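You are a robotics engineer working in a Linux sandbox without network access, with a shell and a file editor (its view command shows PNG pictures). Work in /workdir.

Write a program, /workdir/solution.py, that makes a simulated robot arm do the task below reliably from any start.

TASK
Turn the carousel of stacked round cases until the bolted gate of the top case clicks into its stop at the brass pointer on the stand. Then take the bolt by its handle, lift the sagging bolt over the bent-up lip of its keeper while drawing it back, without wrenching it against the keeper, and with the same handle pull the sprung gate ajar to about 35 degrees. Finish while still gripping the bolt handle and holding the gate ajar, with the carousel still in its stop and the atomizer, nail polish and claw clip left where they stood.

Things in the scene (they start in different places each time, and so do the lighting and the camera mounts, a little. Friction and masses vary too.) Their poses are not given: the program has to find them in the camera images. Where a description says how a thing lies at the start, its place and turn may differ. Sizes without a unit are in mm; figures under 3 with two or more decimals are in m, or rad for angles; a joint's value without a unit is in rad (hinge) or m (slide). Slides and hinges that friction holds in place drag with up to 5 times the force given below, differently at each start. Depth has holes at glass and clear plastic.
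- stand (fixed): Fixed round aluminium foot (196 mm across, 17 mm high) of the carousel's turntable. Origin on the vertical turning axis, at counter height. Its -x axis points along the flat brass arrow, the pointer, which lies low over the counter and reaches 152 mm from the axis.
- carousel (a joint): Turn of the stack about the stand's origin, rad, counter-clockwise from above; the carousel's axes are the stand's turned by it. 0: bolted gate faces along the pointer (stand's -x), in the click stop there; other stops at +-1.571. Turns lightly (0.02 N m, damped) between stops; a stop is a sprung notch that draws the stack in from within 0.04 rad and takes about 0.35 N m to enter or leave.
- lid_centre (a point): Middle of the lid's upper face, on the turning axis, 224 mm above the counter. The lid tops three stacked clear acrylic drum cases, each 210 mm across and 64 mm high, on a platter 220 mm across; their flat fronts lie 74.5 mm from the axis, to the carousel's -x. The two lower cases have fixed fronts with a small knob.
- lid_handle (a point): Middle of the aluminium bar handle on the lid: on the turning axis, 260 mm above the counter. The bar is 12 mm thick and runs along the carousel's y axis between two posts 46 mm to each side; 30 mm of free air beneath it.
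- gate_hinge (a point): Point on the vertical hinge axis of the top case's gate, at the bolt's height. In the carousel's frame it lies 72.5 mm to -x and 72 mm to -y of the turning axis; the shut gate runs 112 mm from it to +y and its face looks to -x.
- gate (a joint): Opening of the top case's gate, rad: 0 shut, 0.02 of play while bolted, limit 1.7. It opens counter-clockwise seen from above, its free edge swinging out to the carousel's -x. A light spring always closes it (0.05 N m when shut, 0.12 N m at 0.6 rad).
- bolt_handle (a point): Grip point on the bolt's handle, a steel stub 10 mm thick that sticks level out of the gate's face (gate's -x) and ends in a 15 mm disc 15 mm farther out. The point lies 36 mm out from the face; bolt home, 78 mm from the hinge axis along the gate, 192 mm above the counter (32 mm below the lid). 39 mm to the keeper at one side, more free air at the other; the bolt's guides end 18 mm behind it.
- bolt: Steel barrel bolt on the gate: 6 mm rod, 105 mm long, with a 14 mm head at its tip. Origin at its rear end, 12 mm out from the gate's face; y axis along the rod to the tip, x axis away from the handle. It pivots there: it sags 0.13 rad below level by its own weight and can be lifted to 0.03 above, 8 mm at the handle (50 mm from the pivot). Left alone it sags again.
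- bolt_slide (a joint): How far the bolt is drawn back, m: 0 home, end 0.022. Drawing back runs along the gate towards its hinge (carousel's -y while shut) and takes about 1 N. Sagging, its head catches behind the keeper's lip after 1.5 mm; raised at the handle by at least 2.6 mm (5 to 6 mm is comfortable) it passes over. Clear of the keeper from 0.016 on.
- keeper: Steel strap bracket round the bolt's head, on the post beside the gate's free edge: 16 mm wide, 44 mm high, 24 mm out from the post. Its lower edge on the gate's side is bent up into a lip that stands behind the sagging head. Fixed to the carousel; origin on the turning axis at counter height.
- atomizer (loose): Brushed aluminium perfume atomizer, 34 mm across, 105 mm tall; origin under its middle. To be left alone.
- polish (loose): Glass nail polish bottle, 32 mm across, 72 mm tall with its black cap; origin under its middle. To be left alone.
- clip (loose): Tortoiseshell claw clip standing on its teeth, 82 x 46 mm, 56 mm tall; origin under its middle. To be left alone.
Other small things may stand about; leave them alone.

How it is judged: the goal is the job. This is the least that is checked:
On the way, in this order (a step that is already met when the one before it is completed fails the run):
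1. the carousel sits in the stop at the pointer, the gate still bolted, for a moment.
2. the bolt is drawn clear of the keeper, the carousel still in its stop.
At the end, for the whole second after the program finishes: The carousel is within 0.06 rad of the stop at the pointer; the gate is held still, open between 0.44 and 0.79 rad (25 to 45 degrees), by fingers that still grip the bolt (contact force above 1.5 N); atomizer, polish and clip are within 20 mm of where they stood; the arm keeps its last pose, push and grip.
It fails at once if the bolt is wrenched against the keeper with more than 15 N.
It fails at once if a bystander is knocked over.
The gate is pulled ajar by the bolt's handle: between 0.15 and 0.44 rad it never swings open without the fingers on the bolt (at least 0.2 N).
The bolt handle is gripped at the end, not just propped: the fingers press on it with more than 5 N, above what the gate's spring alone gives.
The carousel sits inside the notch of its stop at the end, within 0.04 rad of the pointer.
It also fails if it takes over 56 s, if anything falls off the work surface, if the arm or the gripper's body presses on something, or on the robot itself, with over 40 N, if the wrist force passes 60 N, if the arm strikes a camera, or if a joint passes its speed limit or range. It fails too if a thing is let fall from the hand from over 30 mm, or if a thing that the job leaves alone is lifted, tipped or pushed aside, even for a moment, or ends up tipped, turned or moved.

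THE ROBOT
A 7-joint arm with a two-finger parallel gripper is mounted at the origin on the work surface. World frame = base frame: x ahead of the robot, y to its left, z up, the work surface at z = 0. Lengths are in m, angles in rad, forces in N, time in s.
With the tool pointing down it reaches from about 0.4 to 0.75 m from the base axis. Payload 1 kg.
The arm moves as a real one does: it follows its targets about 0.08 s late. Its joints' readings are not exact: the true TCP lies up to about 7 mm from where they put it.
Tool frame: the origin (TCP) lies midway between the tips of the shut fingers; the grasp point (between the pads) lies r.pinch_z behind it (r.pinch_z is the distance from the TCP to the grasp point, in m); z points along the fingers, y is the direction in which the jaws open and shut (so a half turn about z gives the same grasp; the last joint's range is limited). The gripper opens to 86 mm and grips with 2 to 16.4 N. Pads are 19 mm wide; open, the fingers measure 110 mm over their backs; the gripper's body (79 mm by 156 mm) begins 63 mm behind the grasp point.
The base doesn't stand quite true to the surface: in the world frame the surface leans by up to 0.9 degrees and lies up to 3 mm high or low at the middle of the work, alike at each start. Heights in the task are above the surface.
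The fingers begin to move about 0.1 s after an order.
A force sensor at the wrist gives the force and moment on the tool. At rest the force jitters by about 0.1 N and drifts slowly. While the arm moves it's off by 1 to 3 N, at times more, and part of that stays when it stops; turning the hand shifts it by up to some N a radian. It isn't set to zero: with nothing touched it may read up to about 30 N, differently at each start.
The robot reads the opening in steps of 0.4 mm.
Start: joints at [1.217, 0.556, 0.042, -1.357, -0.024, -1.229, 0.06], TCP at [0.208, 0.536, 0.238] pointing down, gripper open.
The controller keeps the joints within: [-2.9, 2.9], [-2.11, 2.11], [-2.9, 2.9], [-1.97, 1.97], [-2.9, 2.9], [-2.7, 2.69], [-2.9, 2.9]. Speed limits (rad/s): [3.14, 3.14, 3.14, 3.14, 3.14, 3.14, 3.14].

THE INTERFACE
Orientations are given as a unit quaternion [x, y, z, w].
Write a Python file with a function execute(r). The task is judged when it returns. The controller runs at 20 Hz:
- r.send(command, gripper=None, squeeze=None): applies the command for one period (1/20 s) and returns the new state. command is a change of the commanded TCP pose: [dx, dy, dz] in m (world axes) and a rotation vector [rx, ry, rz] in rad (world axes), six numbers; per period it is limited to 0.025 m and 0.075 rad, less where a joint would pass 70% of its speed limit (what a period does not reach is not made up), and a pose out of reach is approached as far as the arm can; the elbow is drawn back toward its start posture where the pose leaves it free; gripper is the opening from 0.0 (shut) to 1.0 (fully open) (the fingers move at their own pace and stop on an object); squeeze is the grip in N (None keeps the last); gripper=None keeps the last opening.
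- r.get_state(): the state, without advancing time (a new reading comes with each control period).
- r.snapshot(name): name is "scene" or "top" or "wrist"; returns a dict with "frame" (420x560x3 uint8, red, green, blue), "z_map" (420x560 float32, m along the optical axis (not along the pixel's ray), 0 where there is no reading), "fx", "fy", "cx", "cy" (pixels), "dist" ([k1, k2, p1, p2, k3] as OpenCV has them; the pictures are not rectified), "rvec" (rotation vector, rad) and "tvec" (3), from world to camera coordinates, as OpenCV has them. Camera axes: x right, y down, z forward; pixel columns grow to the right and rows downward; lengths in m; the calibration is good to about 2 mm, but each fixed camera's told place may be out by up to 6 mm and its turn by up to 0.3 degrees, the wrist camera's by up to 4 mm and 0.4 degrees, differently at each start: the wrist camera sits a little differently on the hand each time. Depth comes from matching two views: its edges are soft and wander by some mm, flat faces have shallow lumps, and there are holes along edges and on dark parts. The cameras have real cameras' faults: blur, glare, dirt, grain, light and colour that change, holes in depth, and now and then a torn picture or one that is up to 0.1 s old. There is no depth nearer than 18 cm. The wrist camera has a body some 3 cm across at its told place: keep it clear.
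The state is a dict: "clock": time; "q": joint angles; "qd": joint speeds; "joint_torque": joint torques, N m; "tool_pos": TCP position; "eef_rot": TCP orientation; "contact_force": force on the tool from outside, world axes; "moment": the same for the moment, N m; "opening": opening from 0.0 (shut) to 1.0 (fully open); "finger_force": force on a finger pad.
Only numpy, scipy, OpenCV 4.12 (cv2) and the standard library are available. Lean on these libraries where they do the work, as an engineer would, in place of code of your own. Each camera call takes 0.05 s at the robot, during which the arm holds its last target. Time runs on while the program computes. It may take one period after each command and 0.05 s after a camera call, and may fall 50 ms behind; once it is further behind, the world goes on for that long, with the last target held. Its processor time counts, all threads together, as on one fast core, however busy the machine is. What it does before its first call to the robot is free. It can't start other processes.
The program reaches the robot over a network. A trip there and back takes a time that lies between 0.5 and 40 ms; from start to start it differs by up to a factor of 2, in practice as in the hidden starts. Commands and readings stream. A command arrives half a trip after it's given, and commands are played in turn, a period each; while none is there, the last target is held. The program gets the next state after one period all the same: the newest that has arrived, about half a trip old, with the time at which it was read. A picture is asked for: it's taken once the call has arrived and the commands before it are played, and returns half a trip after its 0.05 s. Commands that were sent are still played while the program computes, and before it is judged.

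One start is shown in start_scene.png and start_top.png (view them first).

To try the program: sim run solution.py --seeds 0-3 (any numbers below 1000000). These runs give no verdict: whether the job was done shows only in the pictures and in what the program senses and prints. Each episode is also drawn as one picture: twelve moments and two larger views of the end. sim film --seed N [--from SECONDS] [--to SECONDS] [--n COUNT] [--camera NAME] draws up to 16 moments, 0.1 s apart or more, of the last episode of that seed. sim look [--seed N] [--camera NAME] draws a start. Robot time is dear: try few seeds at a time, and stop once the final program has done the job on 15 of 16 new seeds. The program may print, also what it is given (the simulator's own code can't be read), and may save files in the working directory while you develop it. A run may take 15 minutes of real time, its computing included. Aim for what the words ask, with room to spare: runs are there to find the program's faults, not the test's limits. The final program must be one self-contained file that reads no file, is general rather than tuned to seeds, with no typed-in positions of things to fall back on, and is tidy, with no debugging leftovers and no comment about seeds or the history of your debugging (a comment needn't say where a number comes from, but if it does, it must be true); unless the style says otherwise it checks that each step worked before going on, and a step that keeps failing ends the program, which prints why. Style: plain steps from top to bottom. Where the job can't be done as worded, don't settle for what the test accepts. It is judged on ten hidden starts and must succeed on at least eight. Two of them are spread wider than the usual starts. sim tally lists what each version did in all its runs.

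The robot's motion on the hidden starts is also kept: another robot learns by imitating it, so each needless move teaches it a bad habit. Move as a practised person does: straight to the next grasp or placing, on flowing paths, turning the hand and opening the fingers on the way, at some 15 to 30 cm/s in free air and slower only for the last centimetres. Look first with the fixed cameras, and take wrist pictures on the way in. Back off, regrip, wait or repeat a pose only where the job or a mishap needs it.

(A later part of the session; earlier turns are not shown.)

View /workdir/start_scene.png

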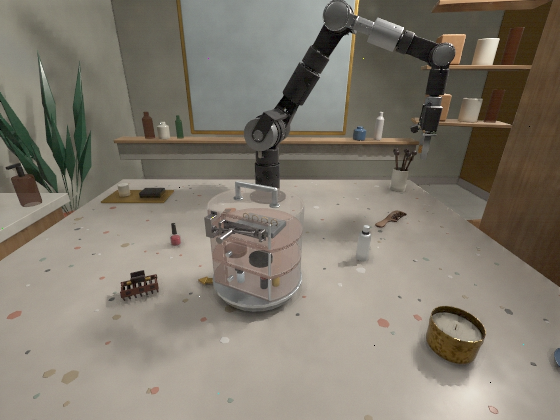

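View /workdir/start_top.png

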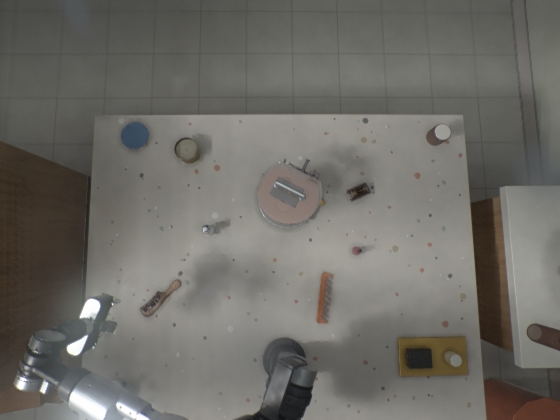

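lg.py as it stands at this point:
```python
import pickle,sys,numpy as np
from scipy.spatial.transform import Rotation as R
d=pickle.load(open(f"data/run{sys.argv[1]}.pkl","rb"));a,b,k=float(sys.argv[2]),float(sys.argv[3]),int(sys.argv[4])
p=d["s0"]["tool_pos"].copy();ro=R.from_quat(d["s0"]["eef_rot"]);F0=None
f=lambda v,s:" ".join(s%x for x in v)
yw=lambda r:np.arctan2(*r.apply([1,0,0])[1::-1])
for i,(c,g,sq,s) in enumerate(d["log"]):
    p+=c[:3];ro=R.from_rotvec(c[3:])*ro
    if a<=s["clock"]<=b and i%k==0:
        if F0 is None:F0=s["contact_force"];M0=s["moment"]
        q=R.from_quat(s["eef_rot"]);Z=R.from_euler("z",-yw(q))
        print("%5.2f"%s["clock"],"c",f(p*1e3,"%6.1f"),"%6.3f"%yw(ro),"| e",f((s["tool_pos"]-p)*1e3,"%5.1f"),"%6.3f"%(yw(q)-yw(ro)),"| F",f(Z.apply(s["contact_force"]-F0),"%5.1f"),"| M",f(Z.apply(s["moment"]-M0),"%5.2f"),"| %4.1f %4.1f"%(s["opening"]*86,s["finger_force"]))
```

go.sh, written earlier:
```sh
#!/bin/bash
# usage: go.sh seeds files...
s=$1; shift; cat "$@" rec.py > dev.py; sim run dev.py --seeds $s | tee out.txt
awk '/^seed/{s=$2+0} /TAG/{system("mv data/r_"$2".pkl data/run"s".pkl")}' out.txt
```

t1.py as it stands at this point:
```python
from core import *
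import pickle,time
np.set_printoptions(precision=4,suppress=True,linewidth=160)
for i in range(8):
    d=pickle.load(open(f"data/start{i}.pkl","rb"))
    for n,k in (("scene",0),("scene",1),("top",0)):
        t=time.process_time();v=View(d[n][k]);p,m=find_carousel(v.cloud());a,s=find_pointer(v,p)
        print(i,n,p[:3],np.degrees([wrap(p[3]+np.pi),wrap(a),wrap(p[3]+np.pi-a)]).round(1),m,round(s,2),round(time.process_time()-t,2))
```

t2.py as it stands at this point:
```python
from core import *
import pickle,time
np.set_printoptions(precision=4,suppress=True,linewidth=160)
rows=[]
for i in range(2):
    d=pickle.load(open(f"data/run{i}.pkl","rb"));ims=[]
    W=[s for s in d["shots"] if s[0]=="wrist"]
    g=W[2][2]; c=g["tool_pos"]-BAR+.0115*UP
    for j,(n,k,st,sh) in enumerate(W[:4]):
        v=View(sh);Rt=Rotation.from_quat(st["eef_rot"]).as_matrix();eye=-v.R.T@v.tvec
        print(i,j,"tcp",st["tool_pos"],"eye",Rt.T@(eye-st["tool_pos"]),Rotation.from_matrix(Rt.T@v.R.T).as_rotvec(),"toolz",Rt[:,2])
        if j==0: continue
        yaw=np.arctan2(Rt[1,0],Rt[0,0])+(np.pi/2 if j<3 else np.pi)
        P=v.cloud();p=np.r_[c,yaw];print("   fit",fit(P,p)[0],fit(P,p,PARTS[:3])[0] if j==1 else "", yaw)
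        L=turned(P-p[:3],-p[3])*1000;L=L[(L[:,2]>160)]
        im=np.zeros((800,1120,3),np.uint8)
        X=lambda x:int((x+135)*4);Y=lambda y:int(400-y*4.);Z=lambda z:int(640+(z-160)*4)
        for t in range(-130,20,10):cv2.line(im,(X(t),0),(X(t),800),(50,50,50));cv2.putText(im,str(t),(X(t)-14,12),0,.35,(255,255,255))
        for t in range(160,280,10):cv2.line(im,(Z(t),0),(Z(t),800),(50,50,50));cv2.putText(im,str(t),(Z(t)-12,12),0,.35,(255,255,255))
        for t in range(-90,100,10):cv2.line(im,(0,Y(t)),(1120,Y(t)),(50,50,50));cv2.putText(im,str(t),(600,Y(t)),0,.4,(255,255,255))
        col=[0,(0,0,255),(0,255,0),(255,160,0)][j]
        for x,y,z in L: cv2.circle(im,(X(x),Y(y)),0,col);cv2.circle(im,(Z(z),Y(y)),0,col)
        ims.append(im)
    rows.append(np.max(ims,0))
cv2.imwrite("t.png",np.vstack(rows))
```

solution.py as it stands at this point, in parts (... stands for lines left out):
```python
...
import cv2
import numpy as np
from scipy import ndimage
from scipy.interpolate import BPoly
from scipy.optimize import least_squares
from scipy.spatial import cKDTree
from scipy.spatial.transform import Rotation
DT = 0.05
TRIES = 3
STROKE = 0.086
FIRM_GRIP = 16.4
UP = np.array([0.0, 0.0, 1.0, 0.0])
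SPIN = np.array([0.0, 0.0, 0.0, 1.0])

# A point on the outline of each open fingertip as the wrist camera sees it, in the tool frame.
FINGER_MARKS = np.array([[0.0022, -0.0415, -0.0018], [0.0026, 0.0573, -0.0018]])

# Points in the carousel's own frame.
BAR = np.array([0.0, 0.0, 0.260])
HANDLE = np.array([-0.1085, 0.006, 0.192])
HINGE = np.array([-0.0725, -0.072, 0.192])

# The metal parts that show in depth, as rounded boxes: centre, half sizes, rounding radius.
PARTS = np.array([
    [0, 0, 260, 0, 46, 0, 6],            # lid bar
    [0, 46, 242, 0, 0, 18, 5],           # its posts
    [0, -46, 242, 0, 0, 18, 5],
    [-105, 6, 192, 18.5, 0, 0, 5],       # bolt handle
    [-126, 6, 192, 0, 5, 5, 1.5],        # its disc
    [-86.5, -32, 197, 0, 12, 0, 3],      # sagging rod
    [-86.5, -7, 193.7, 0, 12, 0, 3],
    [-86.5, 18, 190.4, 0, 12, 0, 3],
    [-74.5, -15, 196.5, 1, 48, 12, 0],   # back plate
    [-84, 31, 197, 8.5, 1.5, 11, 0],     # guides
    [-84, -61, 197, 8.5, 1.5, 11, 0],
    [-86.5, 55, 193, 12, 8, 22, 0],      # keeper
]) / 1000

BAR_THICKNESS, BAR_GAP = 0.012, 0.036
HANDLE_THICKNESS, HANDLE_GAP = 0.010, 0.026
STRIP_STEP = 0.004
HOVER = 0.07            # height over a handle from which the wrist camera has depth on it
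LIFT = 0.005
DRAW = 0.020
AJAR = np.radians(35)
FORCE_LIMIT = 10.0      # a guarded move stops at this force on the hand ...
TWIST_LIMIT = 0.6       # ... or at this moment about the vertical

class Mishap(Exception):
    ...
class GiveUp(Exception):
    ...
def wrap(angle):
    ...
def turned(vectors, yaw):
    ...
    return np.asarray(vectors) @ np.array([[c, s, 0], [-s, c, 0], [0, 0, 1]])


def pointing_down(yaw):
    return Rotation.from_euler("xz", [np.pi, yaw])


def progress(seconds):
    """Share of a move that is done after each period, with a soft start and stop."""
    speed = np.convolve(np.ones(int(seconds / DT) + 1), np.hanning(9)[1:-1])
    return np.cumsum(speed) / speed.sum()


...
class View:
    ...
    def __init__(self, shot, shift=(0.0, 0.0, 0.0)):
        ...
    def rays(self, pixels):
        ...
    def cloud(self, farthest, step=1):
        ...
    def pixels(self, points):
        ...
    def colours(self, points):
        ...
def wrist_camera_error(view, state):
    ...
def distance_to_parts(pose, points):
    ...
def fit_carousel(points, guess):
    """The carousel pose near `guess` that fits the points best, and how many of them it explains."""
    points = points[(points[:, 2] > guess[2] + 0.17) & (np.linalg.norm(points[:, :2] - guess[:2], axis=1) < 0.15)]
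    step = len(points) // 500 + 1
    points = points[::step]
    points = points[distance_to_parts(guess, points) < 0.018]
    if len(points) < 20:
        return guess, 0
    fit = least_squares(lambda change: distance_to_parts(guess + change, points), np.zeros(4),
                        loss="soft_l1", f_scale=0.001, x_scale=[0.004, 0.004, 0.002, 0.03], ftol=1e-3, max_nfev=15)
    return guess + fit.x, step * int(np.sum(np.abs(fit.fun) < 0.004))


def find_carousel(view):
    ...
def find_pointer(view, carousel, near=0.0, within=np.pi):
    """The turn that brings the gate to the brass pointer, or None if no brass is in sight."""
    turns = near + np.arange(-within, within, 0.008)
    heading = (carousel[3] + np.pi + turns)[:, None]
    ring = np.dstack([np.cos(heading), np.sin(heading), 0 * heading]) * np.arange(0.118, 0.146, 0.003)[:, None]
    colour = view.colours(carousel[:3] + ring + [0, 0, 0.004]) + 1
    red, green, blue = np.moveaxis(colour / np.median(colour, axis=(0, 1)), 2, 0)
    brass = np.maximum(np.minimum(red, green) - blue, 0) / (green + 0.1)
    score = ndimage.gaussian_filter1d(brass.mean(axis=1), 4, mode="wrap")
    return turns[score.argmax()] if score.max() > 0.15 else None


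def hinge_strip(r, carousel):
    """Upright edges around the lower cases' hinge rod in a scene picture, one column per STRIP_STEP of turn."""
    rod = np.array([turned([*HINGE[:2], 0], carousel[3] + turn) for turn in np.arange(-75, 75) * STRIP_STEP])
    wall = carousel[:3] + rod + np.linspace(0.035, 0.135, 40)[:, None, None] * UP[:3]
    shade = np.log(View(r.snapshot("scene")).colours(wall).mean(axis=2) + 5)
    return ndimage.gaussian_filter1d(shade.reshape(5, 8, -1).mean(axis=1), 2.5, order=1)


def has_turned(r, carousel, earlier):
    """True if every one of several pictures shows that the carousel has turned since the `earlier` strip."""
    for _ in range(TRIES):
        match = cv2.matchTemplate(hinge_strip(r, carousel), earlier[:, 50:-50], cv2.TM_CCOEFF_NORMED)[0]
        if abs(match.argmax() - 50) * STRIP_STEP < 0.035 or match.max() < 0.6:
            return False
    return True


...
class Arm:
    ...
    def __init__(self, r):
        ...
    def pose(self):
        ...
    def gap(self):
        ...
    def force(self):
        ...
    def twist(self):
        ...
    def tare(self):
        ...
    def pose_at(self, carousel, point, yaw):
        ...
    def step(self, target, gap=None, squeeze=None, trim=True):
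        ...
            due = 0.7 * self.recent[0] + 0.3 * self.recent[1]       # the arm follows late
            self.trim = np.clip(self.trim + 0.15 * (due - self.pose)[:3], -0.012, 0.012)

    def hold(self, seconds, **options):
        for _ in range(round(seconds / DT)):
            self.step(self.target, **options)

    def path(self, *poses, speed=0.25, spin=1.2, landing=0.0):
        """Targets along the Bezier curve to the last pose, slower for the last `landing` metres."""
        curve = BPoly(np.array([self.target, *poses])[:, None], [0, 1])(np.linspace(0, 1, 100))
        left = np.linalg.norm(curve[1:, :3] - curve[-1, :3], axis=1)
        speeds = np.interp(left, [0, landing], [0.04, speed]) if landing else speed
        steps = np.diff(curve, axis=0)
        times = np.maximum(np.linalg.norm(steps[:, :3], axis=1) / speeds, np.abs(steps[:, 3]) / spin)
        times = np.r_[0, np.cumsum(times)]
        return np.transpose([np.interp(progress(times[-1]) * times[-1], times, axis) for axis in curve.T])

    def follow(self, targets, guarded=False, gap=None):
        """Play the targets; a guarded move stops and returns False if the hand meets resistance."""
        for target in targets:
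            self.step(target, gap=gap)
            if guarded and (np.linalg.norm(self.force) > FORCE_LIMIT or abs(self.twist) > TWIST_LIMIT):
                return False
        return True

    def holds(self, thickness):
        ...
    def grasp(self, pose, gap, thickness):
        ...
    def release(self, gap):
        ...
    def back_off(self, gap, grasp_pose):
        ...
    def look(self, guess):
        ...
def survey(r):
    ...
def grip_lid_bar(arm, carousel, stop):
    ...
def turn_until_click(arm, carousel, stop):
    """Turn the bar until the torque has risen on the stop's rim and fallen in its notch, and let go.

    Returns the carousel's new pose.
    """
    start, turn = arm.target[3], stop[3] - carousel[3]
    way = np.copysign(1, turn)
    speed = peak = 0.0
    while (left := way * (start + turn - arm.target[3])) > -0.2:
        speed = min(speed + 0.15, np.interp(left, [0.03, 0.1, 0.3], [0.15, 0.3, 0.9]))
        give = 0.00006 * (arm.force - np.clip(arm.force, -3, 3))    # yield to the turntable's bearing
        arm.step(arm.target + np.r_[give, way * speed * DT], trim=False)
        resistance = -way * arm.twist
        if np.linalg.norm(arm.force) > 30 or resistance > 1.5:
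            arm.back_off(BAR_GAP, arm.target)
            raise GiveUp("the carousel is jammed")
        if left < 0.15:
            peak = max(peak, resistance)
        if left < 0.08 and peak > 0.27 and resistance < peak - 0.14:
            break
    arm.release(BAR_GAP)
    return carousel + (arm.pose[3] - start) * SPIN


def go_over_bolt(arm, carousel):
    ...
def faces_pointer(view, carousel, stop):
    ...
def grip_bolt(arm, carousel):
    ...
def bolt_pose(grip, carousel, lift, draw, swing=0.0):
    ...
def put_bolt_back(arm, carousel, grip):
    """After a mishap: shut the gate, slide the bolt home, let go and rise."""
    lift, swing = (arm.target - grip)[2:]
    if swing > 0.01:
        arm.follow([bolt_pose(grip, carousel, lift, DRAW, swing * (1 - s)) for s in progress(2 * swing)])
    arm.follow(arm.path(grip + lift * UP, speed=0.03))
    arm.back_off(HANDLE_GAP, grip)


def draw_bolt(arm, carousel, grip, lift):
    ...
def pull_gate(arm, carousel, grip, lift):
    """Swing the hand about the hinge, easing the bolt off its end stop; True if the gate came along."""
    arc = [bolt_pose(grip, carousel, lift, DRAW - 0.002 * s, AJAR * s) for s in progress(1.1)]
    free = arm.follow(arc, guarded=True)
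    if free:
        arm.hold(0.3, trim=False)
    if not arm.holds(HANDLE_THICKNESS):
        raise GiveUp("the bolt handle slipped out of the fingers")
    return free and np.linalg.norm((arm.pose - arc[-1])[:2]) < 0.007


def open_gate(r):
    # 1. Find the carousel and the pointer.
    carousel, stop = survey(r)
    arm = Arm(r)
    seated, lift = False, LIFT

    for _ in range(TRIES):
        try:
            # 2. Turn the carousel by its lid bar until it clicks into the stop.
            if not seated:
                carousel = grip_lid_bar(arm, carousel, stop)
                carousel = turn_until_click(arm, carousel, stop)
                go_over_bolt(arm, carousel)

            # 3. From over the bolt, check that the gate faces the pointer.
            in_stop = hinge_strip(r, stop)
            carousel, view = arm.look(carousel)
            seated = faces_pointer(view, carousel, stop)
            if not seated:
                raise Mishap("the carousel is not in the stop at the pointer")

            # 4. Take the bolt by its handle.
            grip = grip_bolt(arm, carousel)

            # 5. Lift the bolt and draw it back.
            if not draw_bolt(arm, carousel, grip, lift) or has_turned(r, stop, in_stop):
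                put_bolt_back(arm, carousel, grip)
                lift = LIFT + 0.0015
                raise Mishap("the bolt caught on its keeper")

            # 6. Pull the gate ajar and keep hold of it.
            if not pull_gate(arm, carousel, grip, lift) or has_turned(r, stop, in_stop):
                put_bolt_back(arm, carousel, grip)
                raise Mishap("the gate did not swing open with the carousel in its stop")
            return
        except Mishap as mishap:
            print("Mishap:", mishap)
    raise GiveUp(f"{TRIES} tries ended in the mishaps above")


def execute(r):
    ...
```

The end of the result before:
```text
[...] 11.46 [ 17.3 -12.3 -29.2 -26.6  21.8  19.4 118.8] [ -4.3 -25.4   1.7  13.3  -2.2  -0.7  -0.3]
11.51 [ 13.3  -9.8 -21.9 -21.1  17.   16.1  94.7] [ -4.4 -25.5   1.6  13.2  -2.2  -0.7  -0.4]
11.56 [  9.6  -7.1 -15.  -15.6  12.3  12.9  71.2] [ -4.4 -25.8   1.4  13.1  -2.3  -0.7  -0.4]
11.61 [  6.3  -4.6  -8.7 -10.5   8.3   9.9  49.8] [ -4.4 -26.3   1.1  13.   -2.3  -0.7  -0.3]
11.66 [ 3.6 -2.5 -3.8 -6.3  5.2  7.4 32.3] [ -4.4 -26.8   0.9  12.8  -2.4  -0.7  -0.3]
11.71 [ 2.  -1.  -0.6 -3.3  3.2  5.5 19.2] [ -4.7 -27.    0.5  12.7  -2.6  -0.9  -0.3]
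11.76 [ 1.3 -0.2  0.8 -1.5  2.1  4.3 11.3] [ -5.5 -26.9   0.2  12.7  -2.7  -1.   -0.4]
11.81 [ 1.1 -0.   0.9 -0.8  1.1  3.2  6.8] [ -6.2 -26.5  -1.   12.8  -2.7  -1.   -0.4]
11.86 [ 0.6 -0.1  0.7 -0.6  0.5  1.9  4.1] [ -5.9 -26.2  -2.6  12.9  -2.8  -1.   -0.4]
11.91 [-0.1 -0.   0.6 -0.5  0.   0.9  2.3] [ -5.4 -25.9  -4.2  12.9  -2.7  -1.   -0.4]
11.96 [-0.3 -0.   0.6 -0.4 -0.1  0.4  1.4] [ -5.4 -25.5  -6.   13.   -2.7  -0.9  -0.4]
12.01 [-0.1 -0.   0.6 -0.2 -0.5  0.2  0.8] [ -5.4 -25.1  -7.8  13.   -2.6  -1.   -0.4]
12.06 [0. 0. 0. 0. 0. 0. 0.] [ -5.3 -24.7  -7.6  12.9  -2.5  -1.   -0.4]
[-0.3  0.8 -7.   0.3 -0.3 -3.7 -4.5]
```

```bash
cd /workdir; python3 - <<'E'
s=open('work.py').read()
def rep(a,b):
    global s
    assert s.count(a)==1,a
    s=s.replace(a,b)
rep("def progress(seconds):","def progress(seconds, ramp=0.35):")
rep("np.hanning(9)","np.hanning(round(ramp / DT) + 2)")
rep("    speed = peak = 0.0\n","    speed, trough, peak = 0.0, np.inf, 0.0\n")
rep('''        if left < 0.15:
            peak = max(peak, resistance)
        if left < 0.08 and peak > 0.27 and resistance < peak - 0.14:
            break
''','''        if left < 0.3:
            trough = min(trough, resistance)                        # the sensor's zero shifts as the hand turns
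            peak = max(peak, resistance - trough)
            if left < 0.08 and peak > 0.22 and resistance - trough < peak - 0.14:
                break
''')
rep("def follow(self, targets, guarded=False, gap=None):","def follow(self, targets, guarded=False, **options):")
rep("self.step(target, gap=gap)","self.step(target, **options)")
rep('''    """Swing the hand about the hinge, easing the bolt off its end stop; True if the gate came along."""
    arc = [bolt_pose(grip, carousel, lift, DRAW - 0.002 * s, AJAR * s) for s in progress(1.1)]
    free = arm.follow(arc, guarded=True)
    if free:
        arm.hold(0.3, trim=False)
''','''    """Swing the hand about the hinge and let it come to rest; True if the gate came along."""
    arc = [bolt_pose(grip, carousel, lift, DRAW, AJAR * s) for s in progress(0.9, ramp=0.8)]
    free = arm.follow(arc, guarded=True, trim=False)
    if free:
        arm.settle()
    print("end err", (turned((arm.pose - arc[-1])[:3], -arc[-1][3]) * 1e3).round(1), arm.state["clock"], end="; ")  #DBG
''')
rep('''    def path(self''','''    def settle(self):
        """Hold the target until the hand has stopped creeping."""
        trace = []
        while len(trace) < 10 or (np.ptp(trace[-10:], axis=0).max() > 0.0002 and len(trace) < 50):
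            self.hold(DT, trim=False)
            trace.append(self.state["tool_pos"])

    def path(self''')
open('work.py','w').write(s)
E
./go.sh 7,10,11,12 work.py
```

```text
seed 7: ran (15.88 s, 0.05 s of it while the program computed)
  peaks (forces smoothed over 0.04 s; joint_speed as a share of its limit): {'wrist_N': 8.42, 'joint_speed': 0.32}
  printed:
    scene 1020 [0.544 0.211] pointer -56 turn -0.77
    look 5460 [ 7.5  1.8 -5.1] 0.005; max F,T [1.64 0.03] 3.3667; grip [-2.2  0.7 -0.1]
    click left -0.031 peak 0.41
    look 6690 [ 0.5 -0.5  1.2] 0.064; ptr -0.011 -0.015
    max F,T [2.68 0.02] 8.6417; grip [-0.6  1.2 -2.4]
    max F,T [5.65 0.15] 10.4417; strip 0.000 0.99
    max F,T [4.11 0.14] 12.2; end err [-0.4  0.8 -0.7] 13.25; strip 0.000 1.00
    Done: the gate is held ajar by its bolt handle.
    end speeds mm/s [1. 0. 0. 0. 0. 0. 0. 0. 1. 0. 1. 0. 0. 0. 1. 0. 0. 1. 1.]
    after end: moved mm [0.13 0.08 0.04] grip 16.5
    TAG 010763
seed 10: ran (16.47 s, 0.06 s of it while the program computed)
  peaks (forces smoothed over 0.04 s; joint_speed as a share of its limit): {'wrist_N': 5.97, 'joint_speed': 0.31}
  printed:
    scene 844 [0.524 0.057] pointer -79 turn -0.88
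    look 5328 [ 3.5  3.  -1.4] 0.016; max F,T [1.44 0.03] 3.7333; grip [-0.3  0.4 -1.2]
    click left 0.012 peak 0.37
    look 7088 [-2.  -0.   1.3] 0.006; ptr -0.004 -0.008
    max F,T [2.12 0.02] 8.85; grip [-0.5  0.6 -2.5]
    max F,T [5.5 0.1] 10.65; strip 0.000 0.97
    max F,T [4.23 0.24] 12.4167; end err [-0.8  0.1 -0.7] 13.8667; strip 0.000 0.99
    Done: the gate is held ajar by its bolt handle.
    end speeds mm/s [1. 0. 0. 1. 1. 0. 1. 0. 0. 0. 0. 0. 1. 0. 0. 0. 1. 1.]
    after end: moved mm [0.05 0.06 0.05] grip 16.5
    TAG 505417
seed 11: ran (15.86 s, 0.07 s of it while the program computed)
  peaks (forces smoothed over 0.04 s; joint_speed as a share of its limit): {'wrist_N': 7.91, 'joint_speed': 0.31}
  printed:
    scene 680 [0.501 0.023] pointer -79 turn -0.68
    look 5720 [ 3.6 -5.7  1.2] -0.008; max F,T [1.35 0.02] 3.7833; grip [-0.2  0.7 -1.5]
    click left 0.004 peak 0.46
    look 7104 [-0.1 -0.6  1.1] 0.001; ptr 0.011 0.007
    max F,T [1.13 0.02] 8.7083; grip [-0.6  0.9 -2.3]
    max F,T [5.57 0.26] 10.5083; strip 0.008 0.78
    max F,T [5.22 0.27] 12.2667; end err [ 0.3 -1.  -0.5] 13.2667; strip 0.012 0.80
    Done: the gate is held ajar by its bolt handle.
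    end speeds mm/s [0. 0. 0. 1. 0. 1. 1. 1. 0. 0. 1. 1. 1. 0. 1. 1. 1. 1.]
    after end: moved mm [0.06 0.05 0.05] grip 16.3
    TAG 369757
seed 12: ran (16.13 s, 0.07 s of it while the program computed)
  peaks (forces smoothed over 0.04 s; joint_speed as a share of its limit): {'wrist_N': 5.3, 'joint_speed': 0.33}
  printed:
    scene 1131 [0.61  0.014] pointer -65 turn -0.79
    look 5850 [ 4.  -0.5  1.2] 0.0; max F,T [1.82 0.02] 3.9917; grip [-0.7  0.1 -0.7]
    click left 0.010 peak 0.45
    look 7168 [-0.2 -1.2  1.5] 0.008; ptr -0.003 -0.007
    max F,T [1.71 0.02] 9.0167; grip [-0.5  0.7 -3.1]
    max F,T [5.84 0.14] 10.7667; strip 0.000 1.00
    max F,T [3.39 0.14] 12.525; end err [-0.3 -0.2 -0.9] 13.525; strip 0.000 0.99
    Done: the gate is held ajar by its bolt handle.
    end speeds mm/s [0. 0. 1. 1. 1. 0. 1. 1. 1. 0. 0. 0. 1. 0. 1. 1. 0. 0. 1.]
    after end: moved mm [0.06 0.11 0.06] grip 16.4
    TAG 703166
seed 7 drawn, picture: /workdir/pics/film_24_7.png
seed 10 drawn, picture: /workdir/pics/film_24_10.png
seed 11 drawn, picture: /workdir/pics/film_24_11.png
seed 12 drawn, picture: /workdir/pics/film_24_12.png
4 run
```

```bash
cd /workdir; python3 lg.py 7 3.4 6 1 | tail -32; python3 - <<'E'
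import pickle,numpy as np,cv2
d=pickle.load(open("data/run11.pkl","rb"))
S=[cv2.resize(s[3]["frame"][130:330,190:377,::-1],(560,600),interpolation=cv2.INTER_CUBIC) for s in d["shots"] if s[0]=="scene"][1:4]
W=[s[3]["frame"][...,::-1] for s in d["shots"] if s[0]=="wrist"][1:4]
cv2.imwrite("t.png",np.vstack([np.hstack(S),np.hstack(W)]))
E
```

View /workdir/t.png

```text
 4.42 c  534.5  209.1  242.0  0.891 | e  -0.2   0.5   5.3  0.075 | F  -1.7   2.3   5.4 | M  0.66  0.22  0.19 | 11.8 16.5
 4.47 c  534.5  209.1  242.1  0.847 | e  -0.3   0.5   5.2  0.075 | F  -0.9   2.6   4.1 | M  0.65  0.24  0.16 | 11.8 16.5
 4.52 c  534.5  209.1  242.2  0.809 | e  -0.4   0.6   5.1  0.068 | F  -2.1   3.2   4.7 | M  0.64  0.27  0.16 | 11.8 16.5
 4.57 c  534.5  209.1  242.3  0.776 | e  -0.4   0.7   5.0  0.060 | F  -1.7   3.0   4.9 | M  0.63  0.28  0.14 | 11.8 16.5
 4.62 c  534.4  209.1  242.4  0.749 | e  -0.4   0.7   4.9  0.051 | F  -2.1   3.1   3.9 | M  0.62  0.29  0.10 | 11.8 16.5
 4.67 c  534.4  209.1  242.5  0.726 | e  -0.4   0.7   4.8  0.045 | F  -2.3   2.7   3.9 | M  0.60  0.30  0.10 | 11.8 16.5
 4.72 c  534.3  209.1  242.5  0.706 | e  -0.4   0.8   4.8  0.039 | F  -1.8   2.5   4.2 | M  0.57  0.30  0.09 | 11.8 16.5
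 4.77 c  534.3  209.1  242.6  0.689 | e  -0.4   0.8   4.7  0.037 | F  -1.8   3.1   3.8 | M  0.58  0.30  0.20 | 11.8 16.6
 4.82 c  534.3  209.1  242.7  0.674 | e  -0.4   0.8   4.7  0.036 | F  -2.2   2.5   3.9 | M  0.53  0.31  0.32 | 11.8 16.9
 4.87 c  534.3  209.1  242.7  0.661 | e  -0.4   0.8   4.6  0.035 | F  -2.5   2.3   2.9 | M  0.48  0.28  0.37 | 11.8 17.2
 4.92 c  534.2  209.1  242.7  0.650 | e  -0.4   0.7   4.6  0.030 | F  -2.5   1.9   2.6 | M  0.52  0.32  0.41 | 12.2 17.5
 4.97 c  534.2  209.1  242.7  0.640 | e  -0.4   0.7   4.6  0.026 | F  -2.2   2.1   2.0 | M  0.55  0.34  0.43 | 12.2 17.8
 5.02 c  534.2  209.1  242.7  0.630 | e  -0.5   0.6   4.6  0.023 | F  -2.4   2.2   1.5 | M  0.56  0.38  0.45 | 12.6 18.0
 5.07 c  534.2  209.1  242.7  0.622 | e  -0.5   0.6   4.6  0.020 | F  -2.9   2.4   0.3 | M  0.58  0.44  0.44 | 12.6 18.3
 5.12 c  534.1  209.1  242.7  0.615 | e  -0.5   0.6   4.6  0.017 | F  -2.9   2.4   0.2 | M  0.57  0.49  0.46 | 12.9 18.5
 5.17 c  534.1  209.1  242.7  0.607 | e  -0.5   0.5   4.6  0.016 | F  -3.4   2.0  -0.5 | M  0.59  0.56  0.47 | 12.9 18.8
 5.22 c  534.0  209.1  242.7  0.600 | e  -0.5   0.5   4.6  0.015 | F  -3.7   2.0  -0.4 | M  0.57  0.59  0.47 | 12.9 19.0
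 5.27 c  534.0  209.1  242.7  0.592 | e  -0.5   0.4   4.6  0.013 | F  -3.5   1.9  -0.3 | M  0.58  0.63  0.49 | 13.3 19.2
 5.32 c  533.9  209.1  242.7  0.585 | e  -0.4   0.4   4.6  0.013 | F  -4.3   2.0  -0.8 | M  0.57  0.66  0.51 | 13.3 19.4
 5.37 c  533.8  209.1  242.7  0.577 | e  -0.4   0.4   4.6  0.012 | F  -4.2   1.9  -0.8 | M  0.56  0.69  0.50 | 13.3 19.6
 5.42 c  533.7  209.1  242.7  0.570 | e  -0.3   0.4   4.6  0.011 | F  -3.8   2.5  -0.6 | M  0.65  0.70  0.50 | 13.3 19.4
 5.47 c  533.6  209.1  242.7  0.562 | e  -0.2   0.5   4.6  0.008 | F  -3.6   2.5  -0.8 | M  0.66  0.70  0.39 | 13.3 18.3
 5.52 c  533.5  209.1  242.7  0.555 | e  -0.2   0.6   4.6  0.003 | F  -3.8   3.3  -0.2 | M  0.77  0.68  0.25 | 12.9 16.7
 5.57 c  533.5  209.1  242.7  0.555 | e  -0.2   0.7   4.6 -0.009 | F  -3.8   3.6  -0.8 | M  0.80  0.71  0.05 | 12.2 15.7
 5.62 c  533.5  209.1  242.7  0.555 | e  -0.2   0.8   4.6 -0.012 | F  -4.3   3.1  -0.4 | M  0.79  0.72  0.04 | 12.2 15.8
 5.67 c  533.5  209.1  242.7  0.555 | e   1.6   0.6   4.8 -0.013 | F  -1.9  -0.3  -1.3 | M  0.17  0.24 -0.03 | 15.1  0.5
 5.72 c  533.5  209.1  242.7  0.555 | e   5.4  -0.1   5.8 -0.014 | F   1.3  -1.9   0.2 | M -0.08 -0.14 -0.05 | 22.3  0.0
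 5.77 c  533.5  209.1  243.2  0.555 | e   4.7  -2.0   5.1 -0.015 | F  -1.8  -1.9   0.2 | M -0.09  0.07 -0.05 | 30.1  0.0
 5.82 c  533.0  209.7  245.4  0.555 | e   5.8  -1.6   2.9 -0.013 | F  -0.5  -1.7  -0.2 | M -0.07 -0.06 -0.07 | 34.1  0.0
 5.87 c  532.4  210.2  250.2  0.554 | e   5.2  -0.8  -1.0 -0.010 | F   0.4  -1.3  -0.0 | M -0.06 -0.07 -0.04 | 35.2  0.0
 5.92 c  532.0  210.4  258.2  0.552 | e   2.3  -0.5  -6.4 -0.004 | F  -1.0  -0.9  -1.6 | M -0.03  0.03 -0.05 | 35.9  0.0
 5.97 c  532.4  209.6  268.5  0.538 | e   0.4   0.8 -11.0  0.010 | F  -0.9  -1.1  -1.9 | M -0.02  0.02 -0.04 | 35.9  0.0
```

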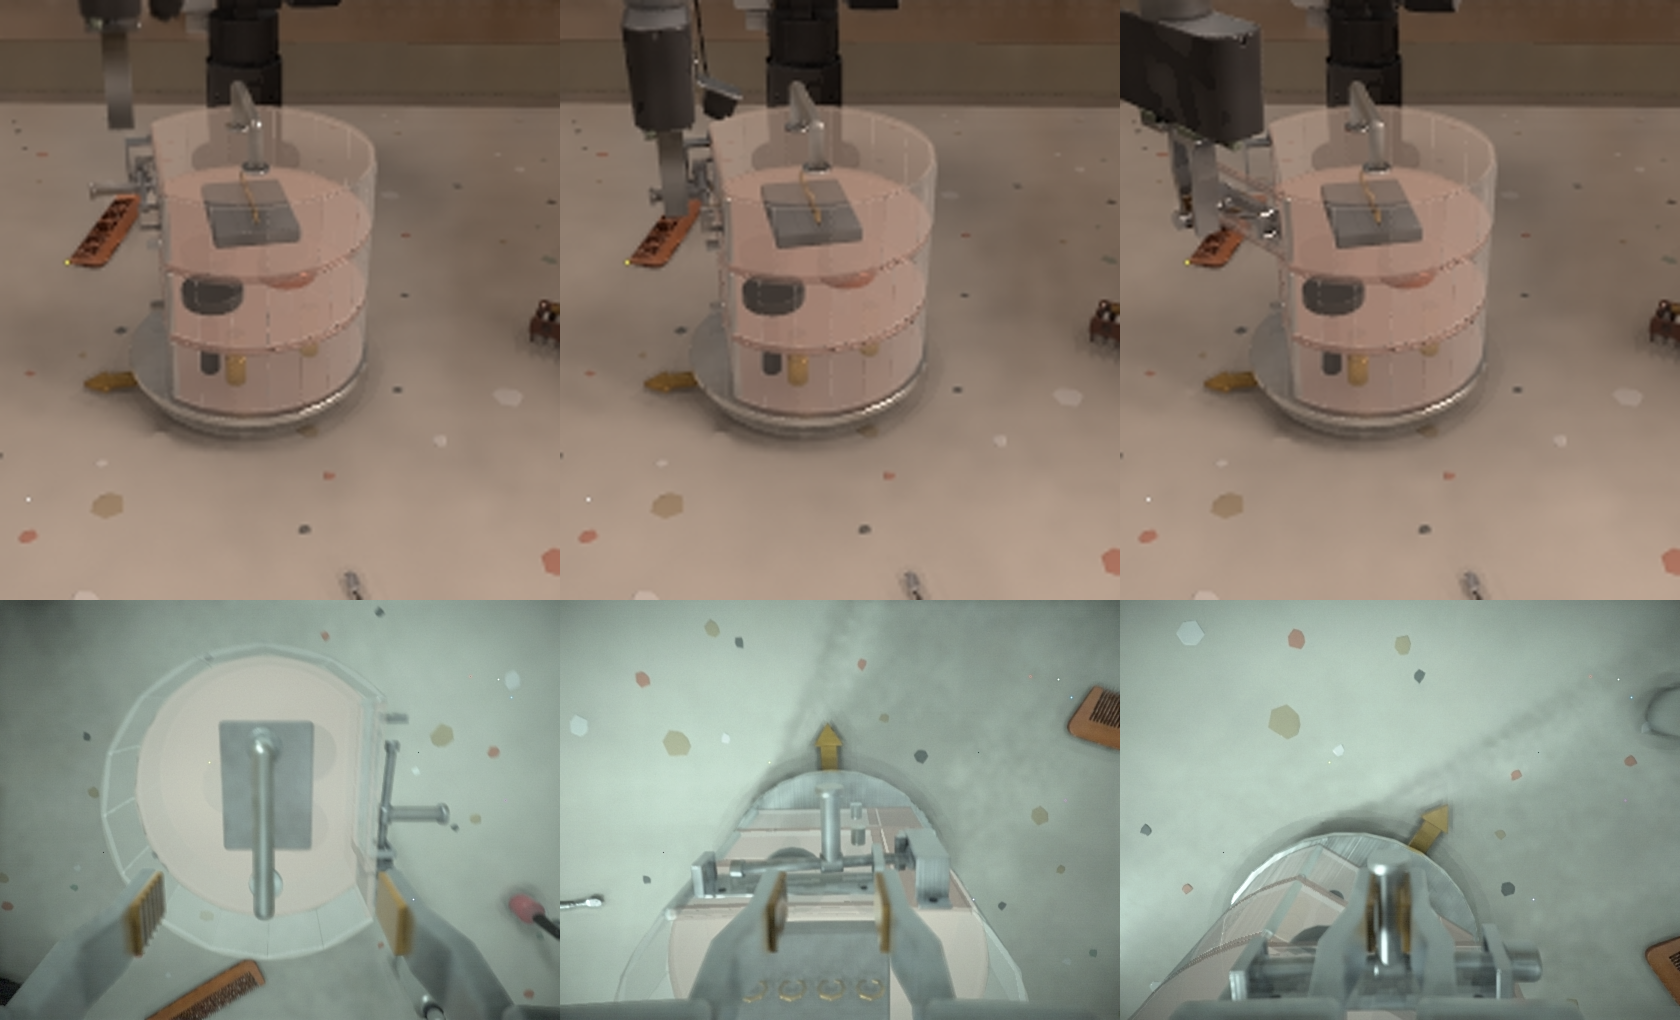

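```bash
cd /workdir; python3 - <<'E'
s=open('work.py').read()
def rep(a,b):
    global s
    assert s.count(a)==1,a
    s=s.replace(a,b)
rep("match.max() < 0.6","match.max() < 0.7")
rep("    speed, trough, peak = 0.0, np.inf, 0.0\n    while (left","    speed, trough, peak, clicked = 0.0, np.inf, 0.0, False\n    while not clicked and (left")
rep('''            if left < 0.08 and peak > 0.22 and resistance - trough < peak - 0.14:
                break
''','''            clicked = left < 0.08 and peak > 0.22 and resistance - trough < peak - 0.14
''')
rep("    return carousel + (arm.pose[3] - start) * SPIN","    return carousel + (turn if clicked else arm.pose[3] - start) * SPIN")
open('work.py','w').write(s)
open('fault.py','w').write(s.replace("seated, lift = False, LIFT","seated, lift = False, -0.003"))
E
cat > t6.py <<'E'
import pickle,glob,work
from work import *
np.set_printoptions(precision=3,suppress=True,linewidth=170)
g=ndimage.gaussian_filter1d;last=[]
class N: 
    @staticmethod
    def gaussian_filter1d(*a,**k): x=g(*a,**k);last.append(x);return x
work.ndimage=N
S=[]
for i in range(8):
    d=pickle.load(open(f"data/start{i}.pkl","rb"));S+=[(i,"scene",d["scene"][2]),(i,"top",d["top"][1])]
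for i in range(8,13): S.append((i,"scene",pickle.load(open(f"data/run{i}.pkl","rb"))["shots"][0][3]))
for i,n,s in S:
    v=View(s);p,m=find_carousel(v);t=find_pointer(v,p);sc=last[-1];o=np.roll(sc,-sc.argmax())[30:-30]
    print(i,n,m,t and round(t,3),"best %.2f second %.2f"%(sc.max(),o.max()))
rng=np.random.default_rng(0)
for i in range(7,13):
    W=[s for s in pickle.load(open(f"data/run{i}.pkl","rb"))["shots"]];v=View(W[0][3]);p,_=find_carousel(v);t=find_pointer(v,p)
    for k,dy in ((1,0),(2,t)):
        w=View([s for s in W if s[0]=="wrist"][k][3]);P=w.cloud(.33);h=w.cloud(.7,10)[:,2];z=np.median(h[abs(h)<.025])
        q,_=fit_carousel(P,np.r_[p[:2],z,p[3]+dy]);pt=(BAR,HANDLE)[k-1];E=[]
        for _ in range(30):
            f,m=fit_carousel(P,np.r_[q[:2],z,q[3]]+rng.uniform(-1,1,4)*([.016,.016,.002,.05] if k==1 else [.004,.004,.002,.15]))
            E.append(np.r_[1e3*(f[:3]+turned(pt,f[3])-q[:3]-turned(pt,q[3])),f[3]-q[3]])
        print(i,k,"worst dev",abs(np.array(E)).max(0))
E
python3 t6.py; ./go.sh 13 fault.py; python3 lg.py 13 8.8 13 2
```

```text
0 scene 1116 -1.118 best 0.33 second 0.04
0 top 119 -1.07 best 0.21 second 0.01
1 scene 996 -0.766 best 0.29 second 0.02
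1 top 112 None best 0.10 second 0.00
2 scene 1020 -0.942 best 0.35 second 0.04
2 top 103 None best 0.02 second 0.02
3 scene 666 -0.63 best 0.32 second 0.03
3 top 114 -0.598 best 0.24 second 0.03
4 scene 744 -0.974 best 0.32 second 0.01
4 top 104 -0.95 best 0.19 second 0.01
5 scene 880 -0.614 best 0.37 second 0.03
5 top 151 None best 0.03 second 0.00
6 scene 1167 -1.182 best 0.32 second 0.02
6 top 106 -1.182 best 0.21 second 0.03
7 scene 978 -0.766 best 0.31 second 0.03
7 top 120 -0.702 best 0.29 second 0.03
8 scene 754 -1.126 best 0.32 second 0.04
9 scene 756 -1.014 best 0.35 second 0.04
10 scene 844 -0.878 best 0.31 second 0.01
11 scene 680 -0.678 best 0.36 second 0.02
12 scene 1131 -0.79 best 0.30 second 0.03
7 1 worst dev [0.381 1.112 0.108 0.009]
7 2 worst dev [0.359 1.398 0.174 0.03 ]
8 1 worst dev [0.674 0.999 0.157 0.006]
8 2 worst dev [0.426 0.958 0.103 0.019]
9 1 worst dev [0.315 0.97  0.083 0.008]
9 2 worst dev [0.422 0.261 0.129 0.007]
10 1 worst dev [0.592 0.765 0.194 0.01 ]
10 2 worst dev [0.45  0.83  0.149 0.016]
11 1 worst dev [0.877 0.826 0.16  0.01 ]
11 2 worst dev [0.287 0.305 0.137 0.007]
12 1 worst dev [0.493 1.402 0.08  0.006]
12 2 worst dev [0.378 1.601 0.162 0.027]
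seed 13: ran (20.12 s, 0.12 s of it while the program computed)
  peaks (forces smoothed over 0.04 s; joint_speed as a share of its limit): {'wrist_N': 21.53, 'joint_speed': 0.33}
  printed:
    scene 972 [0.572 0.164] pointer -43 turn -0.61
    look 5628 [-0.4 -0.7 -2.2] 0.003; max F,T [1.5  0.02] 3.5667; grip [-2.3  0.5  0.1]
    click left 0.018 peak 0.37
    look 7344 [-0.2 -0.   1.4] 0.006; ptr -0.006 -0.018
    max F,T [2.   0.02] 8.3417; grip [-0.5  1.1 -2.8]
    GUARD [10.48  0.19]
    Mishap: the bolt caught on its keeper
    look 5016 [-0.5 -1.3  0.1] -0.009; ptr 0.003 -0.025
    max F,T [1.06 0.02] 12.2667; grip [ 0.4  0.4 -0.9]
    max F,T [7.71 0.22] 14.1667; strip 0.004 0.96
    max F,T [3.5 0.2] 15.925; end err [-0.7  0.3 -0.9] 17.475; strip 0.000 0.99
    Done: the gate is held ajar by its bolt handle.
    end speeds mm/s [0. 1. 0. 0. 0. 0. 1. 1. 1. 1. 0. 1. 1. 0. 1. 1. 0. 0.]
    after end: moved mm [0.03 0.05 0.04] grip 16.4
    TAG 657261
seed 13 drawn, picture: /workdir/pics/film_25_13.png
1 run
 8.89 c  647.6   86.7  173.8 -0.737 | e   1.9   2.0   4.8  0.001 | F   0.0   0.0   0.0 | M  0.00  0.00  0.00 |  9.7 16.4
 8.99 c  647.7   86.8  172.5 -0.737 | e   1.7   1.9   6.4  0.001 | F   0.3   0.8  -0.3 | M  0.07  0.02 -0.03 |  9.7 16.4
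 9.09 c  648.0   87.1  170.6 -0.737 | e   1.6   1.6   7.7  0.001 | F  -0.3   1.0   0.7 | M  0.12  0.11 -0.00 |  9.7 16.4
 9.19 c  649.1   88.2  169.3 -0.737 | e   0.6   0.5   8.3  0.001 | F  -1.3   0.3   2.5 | M  0.02  0.25  0.01 |  9.7 16.4
 9.29 c  650.5   89.8  168.4 -0.737 | e  -0.7  -1.1   9.1  0.000 | F  -1.5  -1.0   3.7 | M -0.18  0.30  0.04 |  9.7 16.4
 9.39 c  652.3   91.8  167.5 -0.737 | e  -2.4  -3.1  10.0 -0.001 | F  -1.7  -3.4   3.9 | M -0.51  0.35  0.05 |  9.7 16.4
 9.49 c  654.4   94.2  166.7 -0.737 | e  -4.1  -5.5  10.6 -0.001 | F  -4.1  -7.6   8.3 | M -1.33  0.77  0.12 |  9.7 16.5
 9.59 c  656.0   96.2  165.9 -0.737 | e  -4.0  -5.9  11.2  0.001 | F  -5.7  -9.0  12.2 | M -1.61  1.04  0.25 |  9.7 16.7
 9.69 c  656.2   96.7  165.1 -0.737 | e  -0.4  -2.3  12.0  0.007 | F  -3.7  -5.8  12.3 | M -1.10  0.75  0.35 | 10.4 17.5
 9.79 c  654.5   95.2  164.3 -0.737 | e   1.9  -0.0  12.7  0.008 | F  -4.2  -5.4  13.0 | M -1.06  0.86  0.38 | 10.4 17.7
 9.89 c  652.1   92.8  163.6 -0.737 | e   4.4   2.4  13.1  0.007 | F  -6.1  -5.1  19.4 | M -0.98  1.19  0.34 | 10.4 17.6
 9.99 c  649.6   90.3  163.0 -0.737 | e   6.7   4.6  13.7  0.006 | F  -6.0  -3.1  20.4 | M -0.59  1.13  0.32 | 10.4 17.3
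10.09 c  647.6   88.5  162.3 -0.737 | e   6.7   4.1  14.2  0.003 | F  -5.8  -3.2  21.5 | M -0.62  1.13  0.25 | 10.0 16.6
10.19 c  646.5   87.6  161.9 -0.737 | e   5.5   2.5  14.6 -0.001 | F  -6.8  -4.1  23.1 | M -0.74  1.23  0.12 |  9.7 16.2
10.29 c  646.5   87.6  161.9 -0.737 | e   6.5   1.1  12.0 -0.003 | F   1.3  -1.0   4.2 | M -0.29 -0.04 -0.01 | 12.9  0.0
10.39 c  646.5   87.6  162.2 -0.737 | e   1.2  -1.2   4.9 -0.005 | F  -0.8  -3.9   1.0 | M -0.52  0.18 -0.03 | 23.7  0.0
10.49 c  646.7   88.3  167.9 -0.737 | e   2.9  -1.1   2.0 -0.002 | F   0.5  -1.9   4.1 | M -0.36  0.08 -0.04 | 25.8  0.0
10.59 c  647.3   88.6  180.7 -0.737 | e  -3.1  -0.2 -10.5 -0.001 | F  -0.5  -3.2   0.9 | M -0.45  0.16 -0.03 | 25.8  0.0
10.69 c  648.2   88.7  196.5 -0.737 | e  -0.3   0.4  -8.1 -0.000 | F  -0.3  -1.9   3.4 | M -0.41  0.13 -0.04 | 25.8  0.0
10.79 c  648.2   88.7  211.1 -0.737 | e   1.5  -0.2  -5.4 -0.001 | F  -0.2  -2.2   2.2 | M -0.42  0.12 -0.04 | 25.8  0.0
10.89 c  648.2   88.7  225.4 -0.737 | e   0.9   0.0  -5.8 -0.001 | F  -0.9  -2.6   2.3 | M -0.40  0.13 -0.03 | 25.8  0.0
10.99 c  648.2   88.7  236.1 -0.737 | e   1.3   0.1  -2.3 -0.001 | F  -0.6  -2.9   2.6 | M -0.41  0.12 -0.03 | 25.8  0.0
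11.09 c  648.2   88.7  240.2 -0.737 | e   1.8   0.0   3.8 -0.001 | F  -1.1  -2.3   3.5 | M -0.41  0.13 -0.04 | 25.8  0.0
11.25 c  648.1   88.7  240.5 -0.737 | e   1.3   0.5   5.9 -0.001 | F  -0.6  -2.3   2.5 | M -0.44  0.13 -0.03 | 25.8  0.0
11.42 c  648.2   88.5  240.5 -0.737 | e   1.4   0.6   6.0 -0.000 | F  -0.1  -2.3   2.5 | M -0.42  0.13 -0.03 | 25.8  0.0
11.52 c  648.3   88.1  236.1 -0.740 | e   1.6   0.9  10.9  0.001 | F  -0.6  -2.3   2.6 | M -0.42  0.13 -0.03 | 25.8  0.0
11.62 c  648.2   87.4  222.9 -0.743 | e   4.5   1.4  21.7  0.002 | F  -0.1  -2.2   3.3 | M -0.39  0.12 -0.04 | 25.8  0.0
11.72 c  648.2   87.1  206.2 -0.745 | e   4.0   2.2  26.7  0.004 | F  -0.5  -2.5   3.1 | M -0.43  0.13 -0.03 | 25.8  0.0
11.82 c  648.2   87.1  193.5 -0.746 | e   3.2   3.4  22.3  0.005 | F  -0.5  -2.0   1.7 | M -0.42  0.15 -0.04 | 25.8  0.0
11.92 c  648.0   86.6  183.9 -0.746 | e   3.4   3.1  19.2  0.004 | F   0.0  -2.1   2.4 | M -0.43  0.12 -0.03 | 25.8  0.0
12.02 c  647.6   86.0  176.4 -0.746 | e   3.4   2.5  16.1  0.003 | F  -1.0  -2.2   1.9 | M -0.42  0.14 -0.05 | 25.8  0.0
12.12 c  647.4   85.8  172.5 -0.746 | e   2.1   1.4  11.1  0.001 | F  -0.2  -1.8   2.3 | M -0.43  0.13 -0.05 | 25.8  0.0
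12.22 c  647.6   85.9  171.8 -0.746 | e   1.5   1.3   7.9  0.001 | F  -0.8  -2.1   2.4 | M -0.41  0.14 -0.03 | 25.8  0.0
12.32 c  647.8   86.0  172.2 -0.746 | e   1.7   0.6   7.3 -0.000 | F  -0.6  -2.2   2.7 | M -0.42  0.12 -0.02 | 25.8  0.0
12.42 c  647.9   86.3  172.5 -0.746 | e   1.6  -0.6   7.0 -0.003 | F  -0.7  -2.1   2.8 | M -0.42  0.13 -0.03 | 25.8  0.0
12.52 c  648.0   86.6  172.6 -0.746 | e   1.6  -1.1   6.8 -0.004 | F  -0.5  -2.2   2.6 | M -0.39  0.12 -0.03 | 16.2  0.1
12.62 c  648.0   86.6  172.6 -0.746 | e   2.6   0.9   6.9  0.000 | F   0.7  -0.7   2.0 | M -0.15 -0.08 -0.01 |  9.7 16.4
12.72 c  647.9   86.6  172.9 -0.746 | e   2.8   0.8   6.6 -0.001 | F   0.3   0.1   2.6 | M  0.01  0.02  0.05 |  9.7 16.4
12.82 c  647.8   86.6  174.2 -0.746 | e   2.8   0.8   5.3 -0.001 | F   0.6   0.5   2.5 | M  0.12 -0.03  0.03 |  9.7 16.4
12.92 c  647.9   86.6  176.4 -0.746 | e   2.5   0.9   3.2 -0.001 | F   1.4   1.7   2.4 | M  0.29 -0.23 -0.01 |  9.7 16.4
```

```bash
cd /workdir; python3 - <<'E'
s=open('work.py').read()
def rep(a,b):
    global s
    assert s.count(a)==1,a
    s=s.replace(a,b)
rep('''        arm.follow([bolt_pose(grip, carousel, lift, DRAW, swing * (1 - s)) for s in progress(2 * swing)])
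    arm.follow(arm.path(grip + lift * UP, speed=0.03))''','''        arc = [bolt_pose(grip, carousel, lift, DRAW, swing * (1 - s)) for s in progress(2 * swing)]
        arm.follow(arc, trim=False)
    arm.follow(arm.path(grip + lift * UP, speed=0.03), trim=False)''')
rep("ftol=1e-3, max_nfev=15","ftol=1e-5, max_nfev=25")
rep("score.max() > 0.15","score.max() > 0.12")
rep("STRIP_STEP = 0.004\n","STRIP_STEP = 0.004      # turn of the carousel per column of a hinge strip\n")
rep("HANDLE = np.array([-0.1085, 0.006, 0.192])","HANDLE = np.array([-0.1085, 0.006, 0.192])      # a little inward, to keep the pads off the disc")
rep('''"""Upright edges around the lower cases' hinge rod in a scene picture, one column per STRIP_STEP of turn."""''','''"""The upright edges on the lower cases, around the line of the hinge, in a new scene picture."""''')
open('work.py','w').write(s)
open('fault.py','w').write(s.replace("seated, lift = False, LIFT","seated, lift = False, -0.0015"))
E
OMP_NUM_THREADS=1 python3 t6.py | tail -12; ./go.sh 13 fault.py
```

```text
7 1 worst dev [0.379 1.101 0.108 0.009]
7 2 worst dev [0.258 0.221 0.195 0.003]
8 1 worst dev [0.671 0.991 0.157 0.007]
8 2 worst dev [0.453 0.335 0.112 0.005]
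9 1 worst dev [0.31  0.908 0.086 0.008]
9 2 worst dev [0.391 0.286 0.129 0.007]
10 1 worst dev [0.666 0.798 0.175 0.01 ]
10 2 worst dev [0.451 0.131 0.148 0.003]
11 1 worst dev [0.863 0.793 0.163 0.01 ]
11 2 worst dev [0.289 0.297 0.136 0.006]
12 1 worst dev [0.496 1.396 0.086 0.006]
12 2 worst dev [0.186 1.657 0.16  0.029]
seed 13: ran (21.13 s, 0.06 s of it while the program computed)
  peaks (forces smoothed over 0.04 s; joint_speed as a share of its limit): {'wrist_N': 15.63, 'joint_speed': 0.33}
  printed:
    scene 975 [0.572 0.164] pointer -43 turn -0.61
    look 5785 [-0.  -0.8 -3.1] -0.006; max F,T [1.5  0.03] 3.575; grip [-2.4  0.2  0.1]
    click left 0.009 peak 0.37
    look 7360 [-0.2 -1.3  1.4] 0.001; ptr -0.001 -0.021
    max F,T [2.35 0.03] 8.4; grip [-0.5  0.6 -2.8]
    GUARD [10.03  0.46]
    Mishap: the bolt caught on its keeper
    look 4829 [-0.8 -0.8  0. ] 0.052; ptr -0.054 -0.082
    Mishap: the carousel is not in the stop at the pointer
    look 6097 [-0.3  2.7 -1.2] 0.022; max F,T [1.21 0.02] 15.0333; grip [-0.4  0.8 -1.3]
    click left -0.076 peak 0.53
    look 6976 [ 1.2 -1.5  1.4] -0.135; ptr 0.135 0.115
    Mishap: the carousel is not in the stop at the pointer
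    Stopped: 3 tries ended in the mishaps above
    end speeds mm/s [23.  4.  9. 12.  6. 13. 15.  6.  3.  3.  3.  1.  2.  1.  1.  6.  2.  2.
      1.]
    after end: moved mm [0.88 1.04 2.34] grip 0.0
    TAG 657261
seed 13 drawn, picture: /workdir/pics/film_26_13.png
1 run
```

```bash
cd /workdir; python3 - <<'E'
s=open('work.py').read()
def rep(a,b):
    global s
    assert s.count(a)==1,a
    s=s.replace(a,b)
rep("    way = np.copysign(1, turn)\n","    way = np.copysign(1, turn)\n    overrun = 0.2 if abs(turn) > 0.1 else 0.0                       # from on top of the rim there is no click to feel\n")
rep("arm.target[3])) > -0.2:","arm.target[3])) > -overrun:")
rep("TRIES = 3","TRIES = 4")
open('work.py','w').write(s)
open('fault.py','w').write(s.replace("seated, lift = False, LIFT","seated, lift = False, -0.0015"))
E
./go.sh 13 fault.py; grep -v '#DBG' work.py > solution.py; sim run solution.py --seeds 100-103
```

```text
seed 13: ran (26.2 s, 0.12 s of it while the program computed)
  peaks (forces smoothed over 0.04 s; joint_speed as a share of its limit): {'wrist_N': 15.56, 'joint_speed': 0.33}
  printed:
    scene 975 [0.572 0.164] pointer -43 turn -0.61
    look 5628 [-0.4 -0.7 -2.5] -0.0; max F,T [1.5  0.02] 3.5667; grip [-2.4  0.5  0.1]
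    click left 0.018 peak 0.39
    look 7344 [-0.3 -0.6  1.4] 0.002; ptr -0.002 -0.022
    max F,T [2.01 0.02] 8.3417; grip [-0.5  1.  -2.8]
    GUARD [10.09  0.46]
    Mishap: the bolt caught on its keeper
    look 4983 [-0.5 -0.9  0. ] 0.059; ptr -0.060 -0.088
    Mishap: the carousel is not in the stop at the pointer
    look 5902 [-0.6  2.5 -1.1] 0.023; max F,T [1.16 0.03] 14.975; grip [-0.4  1.2 -1.3]
    click left -0.004 peak 0.29
    look 6555 [ 1.1 -1.8  1.1] 0.009; ptr -0.001 -0.021
    max F,T [2.32 0.01] 19.0; grip [-0.3  0.8 -1.5]
    max F,T [9.35 0.27] 20.9; strip 0.000 0.99
    max F,T [4.98 0.21] 22.6583; end err [-0.6 -0.1 -1.4] 23.5583; strip 0.000 0.99
    Done: the gate is held ajar by its bolt handle.
    end speeds mm/s [1. 0. 0. 0. 0. 1. 0. 0. 1. 0. 0. 0. 0. 0. 1. 1. 0. 1.]
    after end: moved mm [0.02 0.05 0.03] grip 16.4
    TAG 657261
seed 13 drawn, picture: /workdir/pics/film_27_13.png
1 run
seed 100: ran (14.96 s)
  peaks (forces smoothed over 0.04 s; joint_speed as a share of its limit): {'wrist_N': 6.32, 'joint_speed': 0.31}
  printed:
    Done: the gate is held ajar by its bolt handle.
seed 101: ran (14.11 s)
  peaks (forces smoothed over 0.04 s; joint_speed as a share of its limit): {'wrist_N': 6.99, 'joint_speed': 0.33}
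  printed:
    Done: the gate is held ajar by its bolt handle.
seed 102: ran (14.12 s)
  peaks (forces smoothed over 0.04 s; joint_speed as a share of its limit): {'wrist_N': 7.29, 'joint_speed': 0.3}
  printed:
    Done: the gate is held ajar by its bolt handle.
seed 103: ran (15.17 s)
  peaks (forces smoothed over 0.04 s; joint_speed as a share of its limit): {'wrist_N': 8.71, 'joint_speed': 0.32}
  printed:
    Done: the gate is held ajar by its bolt handle.
seed 100 drawn, picture: /workdir/pics/film_31_100.png
seed 101 drawn, picture: /workdir/pics/film_31_101.png
seed 102 drawn, picture: /workdir/pics/film_31_102.png
seed 103 drawn, picture: /workdir/pics/film_31_103.png
4 run
```

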